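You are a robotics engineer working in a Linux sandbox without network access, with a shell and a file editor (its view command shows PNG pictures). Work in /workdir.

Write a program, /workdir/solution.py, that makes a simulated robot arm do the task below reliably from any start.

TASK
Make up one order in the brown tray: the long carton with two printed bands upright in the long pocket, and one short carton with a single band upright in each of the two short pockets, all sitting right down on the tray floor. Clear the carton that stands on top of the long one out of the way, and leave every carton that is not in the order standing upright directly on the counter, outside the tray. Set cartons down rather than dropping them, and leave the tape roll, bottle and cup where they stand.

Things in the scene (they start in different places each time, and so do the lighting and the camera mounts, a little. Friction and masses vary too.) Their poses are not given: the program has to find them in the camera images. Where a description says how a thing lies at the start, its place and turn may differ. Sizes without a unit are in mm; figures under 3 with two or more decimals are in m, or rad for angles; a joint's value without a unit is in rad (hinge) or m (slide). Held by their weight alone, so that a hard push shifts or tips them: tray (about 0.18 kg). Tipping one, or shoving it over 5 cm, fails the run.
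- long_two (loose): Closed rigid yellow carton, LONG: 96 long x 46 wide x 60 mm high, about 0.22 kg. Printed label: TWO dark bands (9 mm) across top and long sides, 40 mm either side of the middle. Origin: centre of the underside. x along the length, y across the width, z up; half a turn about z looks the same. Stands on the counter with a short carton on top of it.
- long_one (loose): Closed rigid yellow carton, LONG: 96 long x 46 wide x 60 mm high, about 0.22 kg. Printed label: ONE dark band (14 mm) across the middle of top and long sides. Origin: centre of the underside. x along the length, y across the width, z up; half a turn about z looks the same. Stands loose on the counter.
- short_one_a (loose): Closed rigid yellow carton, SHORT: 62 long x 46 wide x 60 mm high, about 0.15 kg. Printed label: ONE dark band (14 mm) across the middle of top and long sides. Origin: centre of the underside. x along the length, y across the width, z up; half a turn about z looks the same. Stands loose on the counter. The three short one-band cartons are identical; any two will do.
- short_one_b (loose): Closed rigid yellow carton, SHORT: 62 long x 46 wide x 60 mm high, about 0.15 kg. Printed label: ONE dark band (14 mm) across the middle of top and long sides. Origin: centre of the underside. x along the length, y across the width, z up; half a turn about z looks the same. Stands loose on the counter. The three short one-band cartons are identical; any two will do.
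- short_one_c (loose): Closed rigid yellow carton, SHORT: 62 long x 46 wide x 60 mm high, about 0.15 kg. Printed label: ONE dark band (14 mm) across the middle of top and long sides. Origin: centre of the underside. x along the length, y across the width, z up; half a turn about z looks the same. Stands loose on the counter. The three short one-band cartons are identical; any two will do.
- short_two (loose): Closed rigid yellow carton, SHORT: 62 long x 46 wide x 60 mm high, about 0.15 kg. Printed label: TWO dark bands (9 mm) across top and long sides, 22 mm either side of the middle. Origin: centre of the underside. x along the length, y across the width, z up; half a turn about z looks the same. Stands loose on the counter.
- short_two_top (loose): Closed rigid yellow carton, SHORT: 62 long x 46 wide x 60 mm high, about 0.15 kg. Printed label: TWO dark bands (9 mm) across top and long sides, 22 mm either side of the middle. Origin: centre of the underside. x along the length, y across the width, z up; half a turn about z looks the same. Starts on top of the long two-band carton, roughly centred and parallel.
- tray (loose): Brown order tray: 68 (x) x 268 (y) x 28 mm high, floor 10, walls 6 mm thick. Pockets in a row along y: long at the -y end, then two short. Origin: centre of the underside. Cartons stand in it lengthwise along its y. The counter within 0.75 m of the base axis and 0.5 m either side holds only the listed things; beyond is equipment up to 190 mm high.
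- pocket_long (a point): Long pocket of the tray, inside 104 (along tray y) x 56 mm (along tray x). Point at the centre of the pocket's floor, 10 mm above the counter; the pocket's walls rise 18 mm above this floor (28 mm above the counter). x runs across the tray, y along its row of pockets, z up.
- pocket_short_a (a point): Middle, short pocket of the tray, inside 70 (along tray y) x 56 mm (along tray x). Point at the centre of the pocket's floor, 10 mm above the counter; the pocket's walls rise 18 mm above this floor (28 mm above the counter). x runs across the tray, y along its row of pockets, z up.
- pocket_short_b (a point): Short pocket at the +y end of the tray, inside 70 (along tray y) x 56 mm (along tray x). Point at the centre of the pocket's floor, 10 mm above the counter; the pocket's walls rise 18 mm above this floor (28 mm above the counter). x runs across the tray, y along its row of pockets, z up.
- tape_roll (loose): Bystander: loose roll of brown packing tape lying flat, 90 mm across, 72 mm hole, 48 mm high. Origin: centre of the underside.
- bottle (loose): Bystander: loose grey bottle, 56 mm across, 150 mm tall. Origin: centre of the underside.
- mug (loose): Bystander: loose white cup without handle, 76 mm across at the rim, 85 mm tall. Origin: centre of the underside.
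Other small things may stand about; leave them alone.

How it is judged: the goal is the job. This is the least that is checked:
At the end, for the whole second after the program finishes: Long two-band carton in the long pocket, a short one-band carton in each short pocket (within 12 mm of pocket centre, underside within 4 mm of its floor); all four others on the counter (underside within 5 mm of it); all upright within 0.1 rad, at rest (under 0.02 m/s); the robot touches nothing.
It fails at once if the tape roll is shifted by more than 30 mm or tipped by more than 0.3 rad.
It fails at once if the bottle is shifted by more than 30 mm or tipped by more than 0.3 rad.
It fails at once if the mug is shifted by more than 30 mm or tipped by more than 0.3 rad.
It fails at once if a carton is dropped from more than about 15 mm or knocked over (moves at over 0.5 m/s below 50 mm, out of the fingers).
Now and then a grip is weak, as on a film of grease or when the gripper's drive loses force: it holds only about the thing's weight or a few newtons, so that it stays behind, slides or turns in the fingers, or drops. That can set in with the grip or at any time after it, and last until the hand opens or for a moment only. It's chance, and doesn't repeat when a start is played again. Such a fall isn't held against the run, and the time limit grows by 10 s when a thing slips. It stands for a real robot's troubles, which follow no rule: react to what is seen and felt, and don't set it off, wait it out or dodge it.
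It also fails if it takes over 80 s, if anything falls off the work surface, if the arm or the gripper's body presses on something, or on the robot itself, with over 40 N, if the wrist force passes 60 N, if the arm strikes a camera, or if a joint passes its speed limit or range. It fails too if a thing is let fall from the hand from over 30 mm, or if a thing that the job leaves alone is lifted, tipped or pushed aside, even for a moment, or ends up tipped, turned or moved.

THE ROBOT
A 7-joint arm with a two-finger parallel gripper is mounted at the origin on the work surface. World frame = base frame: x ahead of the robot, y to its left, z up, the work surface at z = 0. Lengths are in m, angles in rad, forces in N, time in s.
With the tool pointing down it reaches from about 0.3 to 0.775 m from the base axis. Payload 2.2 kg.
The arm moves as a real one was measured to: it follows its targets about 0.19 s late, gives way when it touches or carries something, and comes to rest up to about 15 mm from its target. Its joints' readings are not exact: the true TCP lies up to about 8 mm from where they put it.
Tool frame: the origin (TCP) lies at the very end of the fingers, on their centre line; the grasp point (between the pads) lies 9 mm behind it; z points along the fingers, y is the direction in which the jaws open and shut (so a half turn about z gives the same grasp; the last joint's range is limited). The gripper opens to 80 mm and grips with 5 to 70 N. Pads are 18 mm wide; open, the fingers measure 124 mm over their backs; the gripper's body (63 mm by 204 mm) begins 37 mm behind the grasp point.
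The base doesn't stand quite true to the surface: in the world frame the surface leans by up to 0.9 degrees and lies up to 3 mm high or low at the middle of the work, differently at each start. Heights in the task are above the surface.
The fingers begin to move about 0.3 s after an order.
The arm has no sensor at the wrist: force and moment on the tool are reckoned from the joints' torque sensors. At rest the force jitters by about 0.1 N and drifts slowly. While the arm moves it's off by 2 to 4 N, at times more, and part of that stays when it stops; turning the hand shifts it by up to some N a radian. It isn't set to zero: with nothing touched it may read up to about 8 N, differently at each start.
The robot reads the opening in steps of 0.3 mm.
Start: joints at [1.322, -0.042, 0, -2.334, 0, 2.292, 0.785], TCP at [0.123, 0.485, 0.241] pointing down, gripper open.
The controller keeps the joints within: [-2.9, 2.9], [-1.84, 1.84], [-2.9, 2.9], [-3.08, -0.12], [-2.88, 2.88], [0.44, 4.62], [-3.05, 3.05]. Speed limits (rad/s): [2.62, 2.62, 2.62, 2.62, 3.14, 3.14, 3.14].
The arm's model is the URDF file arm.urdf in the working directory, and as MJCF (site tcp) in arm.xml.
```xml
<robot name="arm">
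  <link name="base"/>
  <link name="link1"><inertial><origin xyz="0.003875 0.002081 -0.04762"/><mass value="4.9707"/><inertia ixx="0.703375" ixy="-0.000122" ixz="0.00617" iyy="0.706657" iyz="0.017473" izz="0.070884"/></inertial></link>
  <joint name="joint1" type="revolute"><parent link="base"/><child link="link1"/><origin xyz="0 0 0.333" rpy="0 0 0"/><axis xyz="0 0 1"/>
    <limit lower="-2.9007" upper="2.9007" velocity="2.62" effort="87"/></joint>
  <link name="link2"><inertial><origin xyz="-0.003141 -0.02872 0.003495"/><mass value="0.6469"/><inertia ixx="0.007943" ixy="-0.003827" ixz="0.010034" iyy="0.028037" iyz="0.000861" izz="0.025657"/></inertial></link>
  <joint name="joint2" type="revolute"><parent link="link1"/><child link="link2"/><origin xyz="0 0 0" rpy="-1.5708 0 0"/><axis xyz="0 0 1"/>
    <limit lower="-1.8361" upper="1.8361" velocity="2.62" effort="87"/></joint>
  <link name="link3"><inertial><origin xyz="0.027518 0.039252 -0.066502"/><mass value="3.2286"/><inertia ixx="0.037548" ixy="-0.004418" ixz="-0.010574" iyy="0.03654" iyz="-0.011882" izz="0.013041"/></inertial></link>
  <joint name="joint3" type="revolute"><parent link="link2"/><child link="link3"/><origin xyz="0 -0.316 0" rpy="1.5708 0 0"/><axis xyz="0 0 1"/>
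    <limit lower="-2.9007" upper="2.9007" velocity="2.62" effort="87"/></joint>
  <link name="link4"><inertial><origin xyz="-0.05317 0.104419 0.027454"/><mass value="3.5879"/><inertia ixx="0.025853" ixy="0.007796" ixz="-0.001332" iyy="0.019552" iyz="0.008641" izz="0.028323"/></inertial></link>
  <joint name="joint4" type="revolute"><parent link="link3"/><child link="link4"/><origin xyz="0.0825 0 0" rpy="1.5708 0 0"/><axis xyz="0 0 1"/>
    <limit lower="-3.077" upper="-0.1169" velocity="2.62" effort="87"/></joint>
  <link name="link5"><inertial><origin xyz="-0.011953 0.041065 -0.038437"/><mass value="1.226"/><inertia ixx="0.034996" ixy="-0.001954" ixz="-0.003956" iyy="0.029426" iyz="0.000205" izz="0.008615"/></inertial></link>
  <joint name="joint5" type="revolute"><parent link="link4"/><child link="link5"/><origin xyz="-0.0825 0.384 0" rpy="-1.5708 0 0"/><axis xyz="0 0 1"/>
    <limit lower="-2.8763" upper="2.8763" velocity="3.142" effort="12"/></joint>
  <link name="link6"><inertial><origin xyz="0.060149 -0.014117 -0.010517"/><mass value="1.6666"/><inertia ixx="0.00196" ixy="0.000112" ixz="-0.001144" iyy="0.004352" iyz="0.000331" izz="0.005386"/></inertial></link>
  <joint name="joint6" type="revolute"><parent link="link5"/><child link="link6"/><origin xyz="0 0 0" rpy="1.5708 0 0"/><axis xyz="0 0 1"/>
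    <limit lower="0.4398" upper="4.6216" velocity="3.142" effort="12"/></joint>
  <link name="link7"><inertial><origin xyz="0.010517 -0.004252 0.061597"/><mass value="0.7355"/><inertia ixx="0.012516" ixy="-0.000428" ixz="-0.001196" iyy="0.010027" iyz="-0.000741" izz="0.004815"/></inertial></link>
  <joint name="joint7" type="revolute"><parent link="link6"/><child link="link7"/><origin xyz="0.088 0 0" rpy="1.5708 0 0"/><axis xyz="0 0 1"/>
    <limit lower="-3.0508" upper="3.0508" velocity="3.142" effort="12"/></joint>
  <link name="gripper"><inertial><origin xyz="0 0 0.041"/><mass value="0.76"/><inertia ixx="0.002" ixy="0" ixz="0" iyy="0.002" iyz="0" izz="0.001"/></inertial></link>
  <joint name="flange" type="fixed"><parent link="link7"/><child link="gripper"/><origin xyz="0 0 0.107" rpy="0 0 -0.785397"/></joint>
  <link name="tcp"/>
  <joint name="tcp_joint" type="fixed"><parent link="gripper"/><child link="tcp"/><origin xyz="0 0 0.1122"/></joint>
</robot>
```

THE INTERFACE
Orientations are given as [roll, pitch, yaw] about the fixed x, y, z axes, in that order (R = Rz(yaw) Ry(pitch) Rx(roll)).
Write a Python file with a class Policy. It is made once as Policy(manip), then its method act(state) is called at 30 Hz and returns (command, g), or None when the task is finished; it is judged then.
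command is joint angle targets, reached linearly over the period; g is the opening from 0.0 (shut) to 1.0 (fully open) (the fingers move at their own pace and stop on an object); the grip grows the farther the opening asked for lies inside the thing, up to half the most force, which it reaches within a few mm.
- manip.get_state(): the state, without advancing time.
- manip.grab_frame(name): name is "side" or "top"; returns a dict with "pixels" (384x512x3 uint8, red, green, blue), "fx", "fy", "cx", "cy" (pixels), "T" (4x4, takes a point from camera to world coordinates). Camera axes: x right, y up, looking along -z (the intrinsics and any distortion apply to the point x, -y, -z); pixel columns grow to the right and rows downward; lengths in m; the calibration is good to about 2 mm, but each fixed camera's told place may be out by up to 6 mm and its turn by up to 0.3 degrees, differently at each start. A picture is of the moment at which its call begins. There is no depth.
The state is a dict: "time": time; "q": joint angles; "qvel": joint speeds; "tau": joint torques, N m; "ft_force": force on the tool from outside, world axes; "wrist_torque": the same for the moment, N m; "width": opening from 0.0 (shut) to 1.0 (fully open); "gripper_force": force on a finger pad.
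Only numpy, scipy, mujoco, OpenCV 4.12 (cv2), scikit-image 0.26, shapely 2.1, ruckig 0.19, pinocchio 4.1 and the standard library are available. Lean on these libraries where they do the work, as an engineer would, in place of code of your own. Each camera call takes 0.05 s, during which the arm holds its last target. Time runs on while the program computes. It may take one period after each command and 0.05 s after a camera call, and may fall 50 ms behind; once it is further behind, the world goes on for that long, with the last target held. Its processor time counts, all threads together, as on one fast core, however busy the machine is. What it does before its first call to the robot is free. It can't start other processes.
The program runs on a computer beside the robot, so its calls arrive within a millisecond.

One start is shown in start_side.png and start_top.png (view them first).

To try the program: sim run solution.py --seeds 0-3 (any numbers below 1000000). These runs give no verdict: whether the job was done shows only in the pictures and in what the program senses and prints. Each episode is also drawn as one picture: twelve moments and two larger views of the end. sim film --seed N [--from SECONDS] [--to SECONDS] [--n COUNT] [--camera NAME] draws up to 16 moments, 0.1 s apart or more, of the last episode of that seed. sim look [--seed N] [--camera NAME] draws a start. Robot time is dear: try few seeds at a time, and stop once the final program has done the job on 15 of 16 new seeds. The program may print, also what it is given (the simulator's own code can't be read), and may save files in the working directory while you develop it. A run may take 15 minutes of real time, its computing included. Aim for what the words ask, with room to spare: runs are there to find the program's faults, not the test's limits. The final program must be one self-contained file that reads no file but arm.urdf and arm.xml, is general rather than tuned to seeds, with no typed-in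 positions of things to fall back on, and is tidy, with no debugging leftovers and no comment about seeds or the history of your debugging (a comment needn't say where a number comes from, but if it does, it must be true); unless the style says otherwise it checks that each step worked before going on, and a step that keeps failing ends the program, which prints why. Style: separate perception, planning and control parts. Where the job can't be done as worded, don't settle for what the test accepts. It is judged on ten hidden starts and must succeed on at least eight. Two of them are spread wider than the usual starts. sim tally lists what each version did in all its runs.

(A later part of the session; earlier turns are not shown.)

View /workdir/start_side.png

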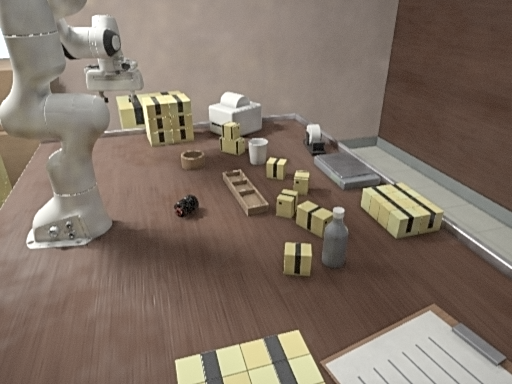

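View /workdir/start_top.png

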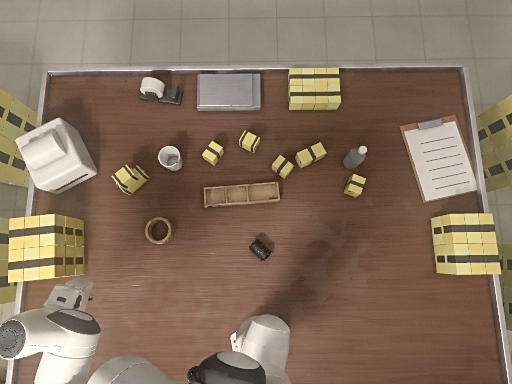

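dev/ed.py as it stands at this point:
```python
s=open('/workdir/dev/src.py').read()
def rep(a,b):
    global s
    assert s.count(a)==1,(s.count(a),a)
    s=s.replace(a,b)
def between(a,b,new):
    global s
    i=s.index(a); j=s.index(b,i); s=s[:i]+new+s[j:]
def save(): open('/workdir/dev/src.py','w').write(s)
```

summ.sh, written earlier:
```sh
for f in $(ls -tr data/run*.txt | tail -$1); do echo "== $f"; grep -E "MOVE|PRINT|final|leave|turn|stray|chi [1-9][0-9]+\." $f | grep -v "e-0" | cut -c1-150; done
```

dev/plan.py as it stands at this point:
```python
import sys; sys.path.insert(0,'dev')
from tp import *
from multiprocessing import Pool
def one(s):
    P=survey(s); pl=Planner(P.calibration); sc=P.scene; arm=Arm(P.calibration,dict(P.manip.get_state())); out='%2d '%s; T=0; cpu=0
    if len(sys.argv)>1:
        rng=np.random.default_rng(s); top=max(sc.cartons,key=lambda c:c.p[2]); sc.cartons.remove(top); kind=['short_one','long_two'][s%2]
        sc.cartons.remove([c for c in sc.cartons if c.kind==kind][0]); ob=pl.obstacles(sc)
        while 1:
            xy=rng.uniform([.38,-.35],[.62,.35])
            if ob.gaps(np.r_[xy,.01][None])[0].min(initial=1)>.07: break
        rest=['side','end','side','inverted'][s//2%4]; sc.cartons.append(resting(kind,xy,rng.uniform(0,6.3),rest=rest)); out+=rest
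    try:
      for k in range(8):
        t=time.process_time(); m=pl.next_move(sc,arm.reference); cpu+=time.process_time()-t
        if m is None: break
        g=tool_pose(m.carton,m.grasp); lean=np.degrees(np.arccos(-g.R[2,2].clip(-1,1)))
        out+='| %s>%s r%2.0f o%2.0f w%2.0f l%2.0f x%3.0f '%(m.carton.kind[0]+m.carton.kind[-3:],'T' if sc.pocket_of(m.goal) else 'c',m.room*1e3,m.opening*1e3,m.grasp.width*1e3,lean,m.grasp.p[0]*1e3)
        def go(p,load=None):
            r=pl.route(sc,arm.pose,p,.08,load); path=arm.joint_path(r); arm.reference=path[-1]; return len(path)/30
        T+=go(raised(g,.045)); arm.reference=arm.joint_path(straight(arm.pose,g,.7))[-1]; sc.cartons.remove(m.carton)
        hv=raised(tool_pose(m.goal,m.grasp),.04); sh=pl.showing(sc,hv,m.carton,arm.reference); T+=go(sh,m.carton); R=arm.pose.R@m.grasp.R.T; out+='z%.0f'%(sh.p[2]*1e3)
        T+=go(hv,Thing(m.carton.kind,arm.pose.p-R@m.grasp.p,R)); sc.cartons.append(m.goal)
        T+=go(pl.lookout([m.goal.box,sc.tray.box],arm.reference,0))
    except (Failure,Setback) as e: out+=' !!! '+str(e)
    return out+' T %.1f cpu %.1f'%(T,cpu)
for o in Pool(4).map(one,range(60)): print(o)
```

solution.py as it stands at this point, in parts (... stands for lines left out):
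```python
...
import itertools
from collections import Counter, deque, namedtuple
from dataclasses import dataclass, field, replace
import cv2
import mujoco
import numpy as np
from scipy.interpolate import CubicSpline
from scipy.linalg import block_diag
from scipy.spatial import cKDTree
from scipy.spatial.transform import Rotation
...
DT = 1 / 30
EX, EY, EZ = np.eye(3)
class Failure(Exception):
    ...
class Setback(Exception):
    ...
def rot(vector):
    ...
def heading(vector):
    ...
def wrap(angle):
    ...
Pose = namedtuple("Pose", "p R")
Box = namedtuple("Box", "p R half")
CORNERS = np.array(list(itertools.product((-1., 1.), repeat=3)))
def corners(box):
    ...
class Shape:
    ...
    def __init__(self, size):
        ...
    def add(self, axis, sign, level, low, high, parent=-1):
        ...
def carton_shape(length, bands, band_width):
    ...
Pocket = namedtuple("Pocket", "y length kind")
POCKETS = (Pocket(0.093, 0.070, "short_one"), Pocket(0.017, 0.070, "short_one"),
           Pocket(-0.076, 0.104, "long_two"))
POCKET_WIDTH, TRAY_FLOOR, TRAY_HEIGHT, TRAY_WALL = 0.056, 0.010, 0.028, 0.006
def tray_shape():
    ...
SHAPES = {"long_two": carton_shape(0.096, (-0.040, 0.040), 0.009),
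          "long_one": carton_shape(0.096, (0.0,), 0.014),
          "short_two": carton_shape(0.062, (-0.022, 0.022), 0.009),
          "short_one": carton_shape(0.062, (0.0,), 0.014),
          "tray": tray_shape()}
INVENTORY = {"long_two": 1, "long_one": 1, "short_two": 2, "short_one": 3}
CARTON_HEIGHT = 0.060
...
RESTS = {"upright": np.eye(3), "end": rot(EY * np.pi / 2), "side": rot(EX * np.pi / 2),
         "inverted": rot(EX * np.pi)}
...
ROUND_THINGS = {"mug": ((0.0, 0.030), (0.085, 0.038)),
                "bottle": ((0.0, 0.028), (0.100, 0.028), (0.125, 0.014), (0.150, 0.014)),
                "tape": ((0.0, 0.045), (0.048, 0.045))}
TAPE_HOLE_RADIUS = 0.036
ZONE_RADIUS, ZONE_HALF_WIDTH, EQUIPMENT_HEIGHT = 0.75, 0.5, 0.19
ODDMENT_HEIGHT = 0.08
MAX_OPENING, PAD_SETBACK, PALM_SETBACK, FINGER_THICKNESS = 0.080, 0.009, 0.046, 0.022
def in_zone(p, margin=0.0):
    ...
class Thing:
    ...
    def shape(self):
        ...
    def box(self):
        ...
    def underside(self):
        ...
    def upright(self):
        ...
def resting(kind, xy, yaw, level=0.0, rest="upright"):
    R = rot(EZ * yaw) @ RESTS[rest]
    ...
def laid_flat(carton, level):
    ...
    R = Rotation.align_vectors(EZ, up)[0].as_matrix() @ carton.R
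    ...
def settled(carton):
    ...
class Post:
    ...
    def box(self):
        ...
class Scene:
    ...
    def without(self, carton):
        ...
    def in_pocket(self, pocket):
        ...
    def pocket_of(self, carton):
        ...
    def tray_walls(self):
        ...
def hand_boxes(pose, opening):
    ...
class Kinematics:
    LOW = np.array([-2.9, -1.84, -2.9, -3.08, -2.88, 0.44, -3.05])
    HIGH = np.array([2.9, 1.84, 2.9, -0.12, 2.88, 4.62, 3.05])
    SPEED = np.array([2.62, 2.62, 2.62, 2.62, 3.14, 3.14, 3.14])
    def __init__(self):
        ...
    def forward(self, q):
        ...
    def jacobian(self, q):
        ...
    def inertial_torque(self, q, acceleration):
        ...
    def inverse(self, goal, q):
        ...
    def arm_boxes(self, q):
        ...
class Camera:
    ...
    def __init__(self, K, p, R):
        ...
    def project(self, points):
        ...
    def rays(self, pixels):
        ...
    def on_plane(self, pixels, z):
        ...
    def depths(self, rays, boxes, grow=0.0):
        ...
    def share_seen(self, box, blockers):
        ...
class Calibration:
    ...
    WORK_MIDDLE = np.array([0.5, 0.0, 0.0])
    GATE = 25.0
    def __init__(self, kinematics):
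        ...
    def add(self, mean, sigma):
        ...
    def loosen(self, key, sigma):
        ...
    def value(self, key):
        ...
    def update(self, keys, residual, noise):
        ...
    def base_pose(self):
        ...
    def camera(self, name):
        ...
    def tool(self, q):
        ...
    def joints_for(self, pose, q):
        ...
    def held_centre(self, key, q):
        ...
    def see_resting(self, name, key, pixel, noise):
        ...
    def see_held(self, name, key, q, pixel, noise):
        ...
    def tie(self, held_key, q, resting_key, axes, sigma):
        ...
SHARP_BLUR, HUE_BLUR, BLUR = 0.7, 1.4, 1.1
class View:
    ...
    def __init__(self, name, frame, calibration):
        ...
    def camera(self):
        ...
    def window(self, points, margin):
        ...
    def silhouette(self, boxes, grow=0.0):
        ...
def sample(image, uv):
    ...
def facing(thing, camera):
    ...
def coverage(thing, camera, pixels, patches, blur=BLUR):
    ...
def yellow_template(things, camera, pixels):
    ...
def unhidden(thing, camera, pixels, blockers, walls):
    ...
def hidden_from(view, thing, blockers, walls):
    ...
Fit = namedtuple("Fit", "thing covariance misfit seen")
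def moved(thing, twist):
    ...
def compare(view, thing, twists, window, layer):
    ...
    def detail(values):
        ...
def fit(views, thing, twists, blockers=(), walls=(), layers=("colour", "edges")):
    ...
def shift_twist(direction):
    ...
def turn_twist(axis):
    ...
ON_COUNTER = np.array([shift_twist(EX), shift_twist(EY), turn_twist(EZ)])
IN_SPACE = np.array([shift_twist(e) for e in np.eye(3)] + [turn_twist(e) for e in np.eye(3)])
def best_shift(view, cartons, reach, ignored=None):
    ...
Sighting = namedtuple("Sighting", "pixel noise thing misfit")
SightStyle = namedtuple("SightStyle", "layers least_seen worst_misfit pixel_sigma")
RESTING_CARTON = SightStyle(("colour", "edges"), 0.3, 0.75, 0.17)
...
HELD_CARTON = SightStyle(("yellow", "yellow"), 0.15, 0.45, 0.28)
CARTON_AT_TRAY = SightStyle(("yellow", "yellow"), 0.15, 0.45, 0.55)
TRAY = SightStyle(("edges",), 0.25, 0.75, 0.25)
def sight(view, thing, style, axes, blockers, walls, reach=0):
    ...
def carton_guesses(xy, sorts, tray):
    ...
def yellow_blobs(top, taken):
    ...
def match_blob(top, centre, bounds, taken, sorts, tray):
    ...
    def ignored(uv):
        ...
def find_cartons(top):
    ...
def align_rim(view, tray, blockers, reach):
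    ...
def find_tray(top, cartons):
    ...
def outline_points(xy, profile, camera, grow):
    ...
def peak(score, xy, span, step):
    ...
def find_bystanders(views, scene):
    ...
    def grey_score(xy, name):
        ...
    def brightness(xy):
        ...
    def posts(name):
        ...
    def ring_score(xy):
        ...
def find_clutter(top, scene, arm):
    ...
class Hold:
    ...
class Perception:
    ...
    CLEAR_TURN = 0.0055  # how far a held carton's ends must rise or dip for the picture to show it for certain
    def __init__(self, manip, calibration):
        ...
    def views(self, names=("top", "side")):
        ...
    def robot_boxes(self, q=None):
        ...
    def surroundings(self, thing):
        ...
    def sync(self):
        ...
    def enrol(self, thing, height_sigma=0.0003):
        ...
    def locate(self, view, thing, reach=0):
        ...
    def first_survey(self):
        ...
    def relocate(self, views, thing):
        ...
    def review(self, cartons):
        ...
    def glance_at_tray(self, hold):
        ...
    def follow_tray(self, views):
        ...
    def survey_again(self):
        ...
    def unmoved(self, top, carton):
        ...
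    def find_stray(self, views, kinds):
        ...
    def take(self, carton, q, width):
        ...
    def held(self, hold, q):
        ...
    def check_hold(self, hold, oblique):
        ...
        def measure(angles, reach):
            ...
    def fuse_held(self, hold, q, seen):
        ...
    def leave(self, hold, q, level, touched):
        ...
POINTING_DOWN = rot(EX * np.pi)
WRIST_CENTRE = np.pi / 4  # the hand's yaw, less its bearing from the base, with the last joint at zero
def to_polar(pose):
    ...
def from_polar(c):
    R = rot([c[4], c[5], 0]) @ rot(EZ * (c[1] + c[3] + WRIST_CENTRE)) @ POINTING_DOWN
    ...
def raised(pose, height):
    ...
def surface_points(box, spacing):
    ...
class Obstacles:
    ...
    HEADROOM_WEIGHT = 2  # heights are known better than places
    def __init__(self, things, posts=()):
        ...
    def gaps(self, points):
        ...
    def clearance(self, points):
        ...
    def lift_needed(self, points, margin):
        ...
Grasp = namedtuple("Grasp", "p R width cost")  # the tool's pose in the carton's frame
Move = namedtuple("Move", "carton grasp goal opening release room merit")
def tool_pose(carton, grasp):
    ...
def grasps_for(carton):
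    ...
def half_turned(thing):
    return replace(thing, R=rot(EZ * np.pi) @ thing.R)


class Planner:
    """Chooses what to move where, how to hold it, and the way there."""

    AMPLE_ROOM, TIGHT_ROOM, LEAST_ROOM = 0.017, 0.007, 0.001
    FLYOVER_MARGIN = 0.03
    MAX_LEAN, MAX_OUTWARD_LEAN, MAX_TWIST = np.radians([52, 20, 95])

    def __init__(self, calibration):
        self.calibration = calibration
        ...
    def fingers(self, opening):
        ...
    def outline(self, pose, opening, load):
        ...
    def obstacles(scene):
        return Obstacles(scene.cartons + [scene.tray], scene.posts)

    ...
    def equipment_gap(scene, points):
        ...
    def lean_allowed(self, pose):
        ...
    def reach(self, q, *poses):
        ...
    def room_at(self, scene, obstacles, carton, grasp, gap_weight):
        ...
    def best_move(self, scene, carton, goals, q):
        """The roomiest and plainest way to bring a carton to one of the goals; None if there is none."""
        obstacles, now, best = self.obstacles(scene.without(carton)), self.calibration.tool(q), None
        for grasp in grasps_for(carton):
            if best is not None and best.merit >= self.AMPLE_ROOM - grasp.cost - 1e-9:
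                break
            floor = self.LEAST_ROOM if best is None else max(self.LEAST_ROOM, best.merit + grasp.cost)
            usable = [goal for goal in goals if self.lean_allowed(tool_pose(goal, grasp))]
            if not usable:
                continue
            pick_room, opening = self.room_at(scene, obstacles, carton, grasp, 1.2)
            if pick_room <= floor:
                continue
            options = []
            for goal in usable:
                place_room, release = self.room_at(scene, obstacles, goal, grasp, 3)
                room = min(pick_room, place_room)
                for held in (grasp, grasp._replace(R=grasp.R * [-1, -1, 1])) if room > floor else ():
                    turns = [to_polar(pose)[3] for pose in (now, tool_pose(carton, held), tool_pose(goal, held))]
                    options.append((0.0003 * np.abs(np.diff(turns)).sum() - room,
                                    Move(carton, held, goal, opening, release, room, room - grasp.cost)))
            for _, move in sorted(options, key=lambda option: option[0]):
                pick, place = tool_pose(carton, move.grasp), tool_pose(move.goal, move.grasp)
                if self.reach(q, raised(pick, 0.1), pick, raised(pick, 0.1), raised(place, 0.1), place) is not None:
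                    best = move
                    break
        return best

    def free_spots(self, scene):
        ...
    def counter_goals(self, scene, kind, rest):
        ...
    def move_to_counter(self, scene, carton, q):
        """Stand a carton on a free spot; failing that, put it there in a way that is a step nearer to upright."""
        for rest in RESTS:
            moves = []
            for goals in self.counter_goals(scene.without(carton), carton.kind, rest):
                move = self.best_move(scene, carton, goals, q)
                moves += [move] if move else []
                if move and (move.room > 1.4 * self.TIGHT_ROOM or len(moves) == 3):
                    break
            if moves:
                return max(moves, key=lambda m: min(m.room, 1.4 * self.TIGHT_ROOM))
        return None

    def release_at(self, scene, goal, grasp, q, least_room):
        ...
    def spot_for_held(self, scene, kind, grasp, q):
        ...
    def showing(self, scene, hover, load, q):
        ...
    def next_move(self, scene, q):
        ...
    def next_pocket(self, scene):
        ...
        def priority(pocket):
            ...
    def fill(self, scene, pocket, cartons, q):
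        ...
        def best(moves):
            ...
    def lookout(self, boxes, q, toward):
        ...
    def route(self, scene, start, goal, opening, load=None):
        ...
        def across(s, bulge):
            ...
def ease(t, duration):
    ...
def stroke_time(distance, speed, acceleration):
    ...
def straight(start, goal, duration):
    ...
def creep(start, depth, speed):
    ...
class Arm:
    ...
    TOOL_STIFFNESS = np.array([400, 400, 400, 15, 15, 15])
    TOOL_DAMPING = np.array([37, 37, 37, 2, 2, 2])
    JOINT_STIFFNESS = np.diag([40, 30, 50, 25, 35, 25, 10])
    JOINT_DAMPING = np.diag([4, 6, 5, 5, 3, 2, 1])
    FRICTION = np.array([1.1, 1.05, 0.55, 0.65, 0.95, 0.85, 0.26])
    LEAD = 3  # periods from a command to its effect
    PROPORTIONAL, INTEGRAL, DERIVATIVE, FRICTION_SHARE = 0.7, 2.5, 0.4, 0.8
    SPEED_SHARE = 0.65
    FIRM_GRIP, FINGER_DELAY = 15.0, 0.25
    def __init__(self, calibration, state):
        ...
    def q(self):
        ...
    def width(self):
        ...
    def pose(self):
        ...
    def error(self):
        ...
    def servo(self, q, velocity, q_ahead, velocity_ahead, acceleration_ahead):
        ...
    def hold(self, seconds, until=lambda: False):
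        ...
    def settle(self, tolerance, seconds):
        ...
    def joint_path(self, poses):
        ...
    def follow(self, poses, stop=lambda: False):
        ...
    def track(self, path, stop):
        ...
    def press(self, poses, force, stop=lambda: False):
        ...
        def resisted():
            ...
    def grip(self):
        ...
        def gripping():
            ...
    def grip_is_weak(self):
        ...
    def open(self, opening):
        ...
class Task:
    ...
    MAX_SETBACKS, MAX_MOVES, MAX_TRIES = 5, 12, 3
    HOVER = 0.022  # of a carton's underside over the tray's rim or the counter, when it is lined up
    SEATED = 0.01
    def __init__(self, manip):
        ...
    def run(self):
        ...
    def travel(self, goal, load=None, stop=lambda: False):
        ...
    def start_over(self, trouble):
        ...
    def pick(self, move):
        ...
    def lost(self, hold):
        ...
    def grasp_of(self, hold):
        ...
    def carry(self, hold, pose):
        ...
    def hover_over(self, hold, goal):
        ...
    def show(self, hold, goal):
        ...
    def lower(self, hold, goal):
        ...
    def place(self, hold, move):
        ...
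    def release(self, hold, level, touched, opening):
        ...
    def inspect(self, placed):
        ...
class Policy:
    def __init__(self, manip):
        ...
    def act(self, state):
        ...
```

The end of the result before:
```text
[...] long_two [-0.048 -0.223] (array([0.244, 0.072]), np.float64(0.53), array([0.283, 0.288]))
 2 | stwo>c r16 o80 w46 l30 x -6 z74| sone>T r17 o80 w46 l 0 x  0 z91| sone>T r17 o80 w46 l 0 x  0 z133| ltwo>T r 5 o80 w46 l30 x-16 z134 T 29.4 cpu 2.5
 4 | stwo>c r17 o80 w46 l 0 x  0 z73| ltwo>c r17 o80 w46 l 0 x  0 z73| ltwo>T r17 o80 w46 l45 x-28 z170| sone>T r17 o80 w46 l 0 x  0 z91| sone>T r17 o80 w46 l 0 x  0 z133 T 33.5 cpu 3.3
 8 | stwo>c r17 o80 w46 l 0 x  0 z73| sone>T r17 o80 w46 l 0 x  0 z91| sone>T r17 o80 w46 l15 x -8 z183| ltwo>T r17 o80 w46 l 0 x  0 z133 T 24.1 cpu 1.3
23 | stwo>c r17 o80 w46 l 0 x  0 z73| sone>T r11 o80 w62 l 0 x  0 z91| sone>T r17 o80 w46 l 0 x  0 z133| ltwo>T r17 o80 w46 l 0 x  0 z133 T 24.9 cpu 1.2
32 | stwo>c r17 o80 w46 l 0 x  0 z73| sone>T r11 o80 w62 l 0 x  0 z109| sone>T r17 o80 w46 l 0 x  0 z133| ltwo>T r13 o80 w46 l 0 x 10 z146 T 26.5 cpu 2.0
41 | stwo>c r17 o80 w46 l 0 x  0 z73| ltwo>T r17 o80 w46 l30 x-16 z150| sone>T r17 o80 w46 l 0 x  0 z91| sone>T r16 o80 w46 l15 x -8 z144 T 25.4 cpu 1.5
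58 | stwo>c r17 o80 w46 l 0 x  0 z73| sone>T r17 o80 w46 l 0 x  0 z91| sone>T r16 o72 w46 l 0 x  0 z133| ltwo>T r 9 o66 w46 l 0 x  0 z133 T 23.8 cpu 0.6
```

```bash
cd /workdir; python - <<'E'
import sys; sys.path.insert(0,'dev')
from ed import *
rep('(("edges",), 0.1, 0.9, 0.28)','(("edges",), 0.1, 0.58, 0.28)')
rep('''            best = sight(side, best.thing, HELD_CARTON_EDGES, [jaw_axis], blockers, walls) or best
''','''            sharp = sight(side, best.thing, HELD_CARTON_EDGES, [jaw_axis], blockers, walls)
            best, clear_turn = sharp or best, self.CLEAR_TURN[hold.kind] * (1 if sharp else 2)
''')
rep("> self.CLEAR_TURN[hold.kind]:","> clear_turn:")
rep("for the side picture to show it for certain","for its edges to show it for certain")
rep('"short_two": 0.15, "short_one": 0.15','"short_two": 0.09, "short_one": 0.09')
rep('''                for held in (grasp, grasp._replace(R=grasp.R * [-1, -1, 1])) if room > floor else ():
''','''                merit = room - grasp.cost - 1.5 * max(self.FAIR_ROOM - room, 0)
                if room <= floor or (best is not None and merit <= best.merit):
                    continue
                for held in (grasp, grasp._replace(R=grasp.R * [-1, -1, 1])):
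''')
rep("release, room, room - grasp.cost)","release, room, merit)")
rep("AMPLE_ROOM, TIGHT_ROOM, LEAST_ROOM = 0.017, 0.007, 0.001","AMPLE_ROOM, FAIR_ROOM, TIGHT_ROOM, LEAST_ROOM = 0.017, 0.0095, 0.007, 0.001")
import ed; ed.s=ed.s.replace("1.4 * self.TIGHT_ROOM","self.FAIR_ROOM")
rep('''        return Obstacles(scene.cartons + [scene.tray], scene.posts)
''','''        """Bystanders get a wider berth until a first carton has tied the arm to the cameras."""
        doubt = 0.0 if any(c.handled for c in scene.cartons) else 0.006
        return Obstacles(scene.cartons + [scene.tray], [replace(p, radius=p.radius + doubt) for p in scene.posts])
''')
save()
s=open('dev/plan.py').read().replace("sc.cartons.append(m.goal)","sc.cartons.append(m.goal); m.goal.handled=True"); open('dev/plan.py','w').write(s)
E
export OMP_NUM_THREADS=1; python dev/plan.py | grep -E "r [0-9]|!!!|l[1-5]|w62|x.3"; python dev/build.py
cat dev/dbg.py - > dev/ta.py <<'E'
_place=Task.place; DONE=[]
def place(self,hold,move):
    if hold.kind=='short_one' and not DONE:
        DONE.append(1); goal=replace(move.goal,p=move.goal.p-self.scene.tray.R[:,1]*0.016)
        yield from self.carry(hold,self.hover_over(hold,goal)); yield from self.lower(hold,goal)
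        yield from self.arm.open(.08); raise Setback('TEST rim')
    return (yield from _place(self,hold,move))
Task.place=place
E
cat dev/dbg.py - > dev/tb.py <<'E'
_next=Planner.next_move; _leave=Perception.leave; DONE=[]
def nm(self,scene,q):
    if not DONE and any(c.handled for c in scene.cartons):
        for goals in self.counter_goals(scene,'short_one','side'):
            for c in scene.cartons:
                m=c.kind=='short_one' and self.best_move(scene,c,goals,q)
                if m and m.room>.008: DONE.append(1); return m
    return _next(self,scene,q)
Planner.next_move=nm
_insp=Task.inspect
def insp(self,placed):
    if len(DONE)==1: DONE.append(1); self.scene.cartons.remove(placed); raise Setback('TEST side')
    yield from _insp(self,placed)
Task.inspect=insp
E
sim run dev/ta.py --seeds 7; sh dev/summ.sh 1; grep option $(ls -t data/run*.txt | head -1); sim run dev/tb.py --seeds 1; sh dev/summ.sh 1;  grep option $(ls -t data/run*.txt | head -1)
```

```text
 2 | stwo>c r11 o80 w62 l 0 x  0 z73| sone>T r17 o80 w46 l 0 x  0 z91| sone>T r17 o80 w46 l 0 x  0 z133| ltwo>T r10 o80 w46 l30 x-30 z134 T 29.1 cpu 1.3
 4 | stwo>c r17 o80 w46 l 0 x  0 z73| ltwo>c r17 o80 w46 l 0 x  0 z73| ltwo>T r17 o80 w46 l45 x-28 z170| sone>T r17 o80 w46 l 0 x  0 z91| sone>T r17 o80 w46 l 0 x  0 z133 T 33.5 cpu 3.2
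 8 | stwo>c r17 o80 w46 l 0 x  0 z73| sone>T r17 o80 w46 l 0 x  0 z91| sone>T r17 o80 w46 l15 x -8 z183| ltwo>T r17 o80 w46 l 0 x  0 z133 T 24.1 cpu 1.5
23 | stwo>c r17 o80 w46 l 0 x  0 z73| sone>T r11 o80 w62 l 0 x  0 z91| sone>T r17 o80 w46 l 0 x  0 z133| ltwo>T r17 o80 w46 l 0 x  0 z133 T 24.9 cpu 1.3
32 | stwo>c r16 o80 w46 l 0 x  0 z73| sone>T r11 o80 w62 l 0 x  0 z109| sone>T r17 o80 w46 l 0 x  0 z133| ltwo>T r13 o80 w46 l 0 x 10 z146 T 26.6 cpu 2.6
41 | stwo>c r17 o80 w46 l 0 x  0 z73| ltwo>T r17 o80 w46 l30 x-16 z150| sone>T r17 o80 w46 l 0 x  0 z91| sone>T r16 o80 w46 l15 x -8 z144 T 25.4 cpu 1.5
seed 7: ran (75.48 s, 2.23 s of it while the program computed)
  peaks (forces smoothed over 0.04 s; joint_speed as a share of its limit): {'wrist_N': 10.86, 'joint_speed': 0.65}
  printed:
    20.8 Setback: TEST rim.
    50.2 The carton has slipped in the fingers; allowing for that.
    53.4 The carton met the tray's rim; lining it up again.
    55.7 The carton has slipped in the fingers; allowing for that.
    73.9 The order is complete.
    data/run_0.2146
seed 7 drawn, picture: /workdir/pics/film_24_7.png
1 run
== data/run_0.2146.txt
0.0 MOVE short_two [ 0.527 -0.298  0.09 ] -> [0.44 0.1  0.03] room 0.0170 merit 0.0170 0.08 0.08 [0.    0.    0.003]
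8.2   hold turn -0.08310749567009014
10.7   leave: underside 0.0003
13.1 MOVE short_one [0.384 0.282 0.03 ] -> [0.586 0.187 0.04 ] room 0.0170 merit 0.0170 0.08 0.08 [0.    0.    0.003]
20.8 PRINT Setback: TEST rim.
23.0   stray short_one [0.587 0.185 0.049] [-0.311 -0.047  0.949]
23.0 MOVE short_one [0.587 0.185 0.049] -> [0.4  0.22 0.03] room 0.0170 merit 0.0170 0.08 0.08 [0.    0.    0.003]
28.6   hold turn 0.06127798767061445
30.9   leave: underside 0.0005
33.2 MOVE short_one [0.4   0.219 0.03 ] -> [0.585 0.187 0.04 ] room 0.0170 merit 0.0170 0.08 0.08 [0.    0.    0.003]
38.0   hold turn 0.03796901688905182
40.7   leave: underside 0.0005
43.0 MOVE short_one [ 0.389 -0.366  0.03 ] -> [0.575 0.112 0.04 ] room 0.0170 merit 0.0170 0.08 0.08 [0.    0.    0.003]
50.2   hold turn 0.33232193296040086
50.2   hold turn 0.33232193296040086
50.2 PRINT The carton has slipped in the fingers; allowing for that.
52.0    upd [0.268 4.191] chi 19.920280978307943 sd [0.856 0.621]
53.4 PRINT The carton met the tray's rim; lining it up again.
55.7   hold turn -0.3487112617936613
55.7   hold turn -0.3543817160106195
55.7 PRINT The carton has slipped in the fingers; allowing for that.
59.2   leave: underside 0.0015
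61.6    upd [ 0.181 -3.442] chi 17.297282370827407 sd [0.583 0.822]
61.6 MOVE long_two [ 0.53  -0.299  0.03 ] -> [0.562 0.019 0.04 ] room 0.0152 merit 0.0106 0.08 0.08 [0.008 0.    0.003]
68.5   hold turn 0.004697117253929423
71.6   leave: underside -0.0001
73.9 PRINT The order is complete.
73.9 final short_one [1.273 2.24  0.   ]
73.9 final short_one [ 1.393 -0.395  0.   ]
73.9 final long_two [1.152 0.829 0.   ]
23.0    option short_one [0.587 0.185 0.049] [-0.311 -0.047  0.949] [0.9512947201728821, 0.9393558502197266] 0.5935108996813262
23.0    option short_one [0.587 0.185 0.049] [-0.311  0.047 -0.949] [0.8952106237411499, 0.9317839741706848] 0.5935108996813262
23.0    option short_one [0.587 0.185 0.049] [-0.287  0.031 -0.957] [0.8954854011535645, 0.9156752228736877] 0.7222121610716445
23.0    option short_one [0.587 0.185 0.049] [-0.287 -0.031  0.957] [0.9498522281646729, 0.9322188496589661] 0.7222121610716445
23.0    option short_one [0.578 0.17  0.054] [-0.969  0.234  0.083] [0.6726653575897217, 0.5252907872200012] 0.8228761900513512
23.0    option short_one [0.578 0.17  0.054] [-0.969 -0.234 -0.083] [0.6342474818229675, 0.5300050377845764] 0.8228761900513512
23.0    option short_one [0.586 0.192 0.037] [0.246 0.925 0.289] [0.8277091979980469, 0.5959247350692749] 0.8664780585859233
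23.0    option short_one [0.586 0.192 0.037] [ 0.246 -0.925 -0.289] [0.791236162185669, 0.5372728705406189] 0.8664780585859233
seed 1: ran (46.52 s, 1.78 s of it while the program computed)
  peaks (forces smoothed over 0.04 s; joint_speed as a share of its limit): {'wrist_N': 9.82, 'joint_speed': 0.64}
  printed:
    44.9 The order is complete.
    data/run_0.2417
seed 1 drawn, picture: /workdir/pics/film_25_1.png
1 run
== data/run_0.2417.txt
0.0 MOVE short_two [ 0.581 -0.258  0.09 ] -> [0.56 0.   0.03] room 0.0170 merit 0.0170 0.08 0.08 [0.    0.    0.003]
7.3   hold turn -0.0802640999263072
9.2   leave: underside -0.0000
11.8 MOVE short_one [0.609 0.191 0.03 ] -> [0.425 0.063 0.04 ] room 0.0170 merit 0.0170 0.08 0.08 [0.    0.    0.003]
17.2   hold turn -0.0856768526984579
19.8   leave: underside -0.0000
22.2 MOVE short_one [0.454 0.301 0.03 ] -> [ 0.442 -0.011  0.04 ] room 0.0170 merit 0.0170 0.08 0.08 [0.    0.    0.003]
27.7   hold turn 0.009452859431513715
30.4   leave: underside 0.0013
33.1 MOVE long_two [ 0.586 -0.262  0.03 ] -> [ 0.462 -0.102  0.04 ] room 0.0170 merit 0.0170 0.08 0.08 [0.    0.    0.003]
38.5   hold turn -0.03157425523048522
42.3   leave: underside 0.0006
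44.9 PRINT The order is complete.
44.9 final short_one [ 1.579 -0.731  0.   ]
44.9 final short_one [2.428 0.539 0.   ]
44.9 final long_two [ 2.483 -0.685  0.   ]
```

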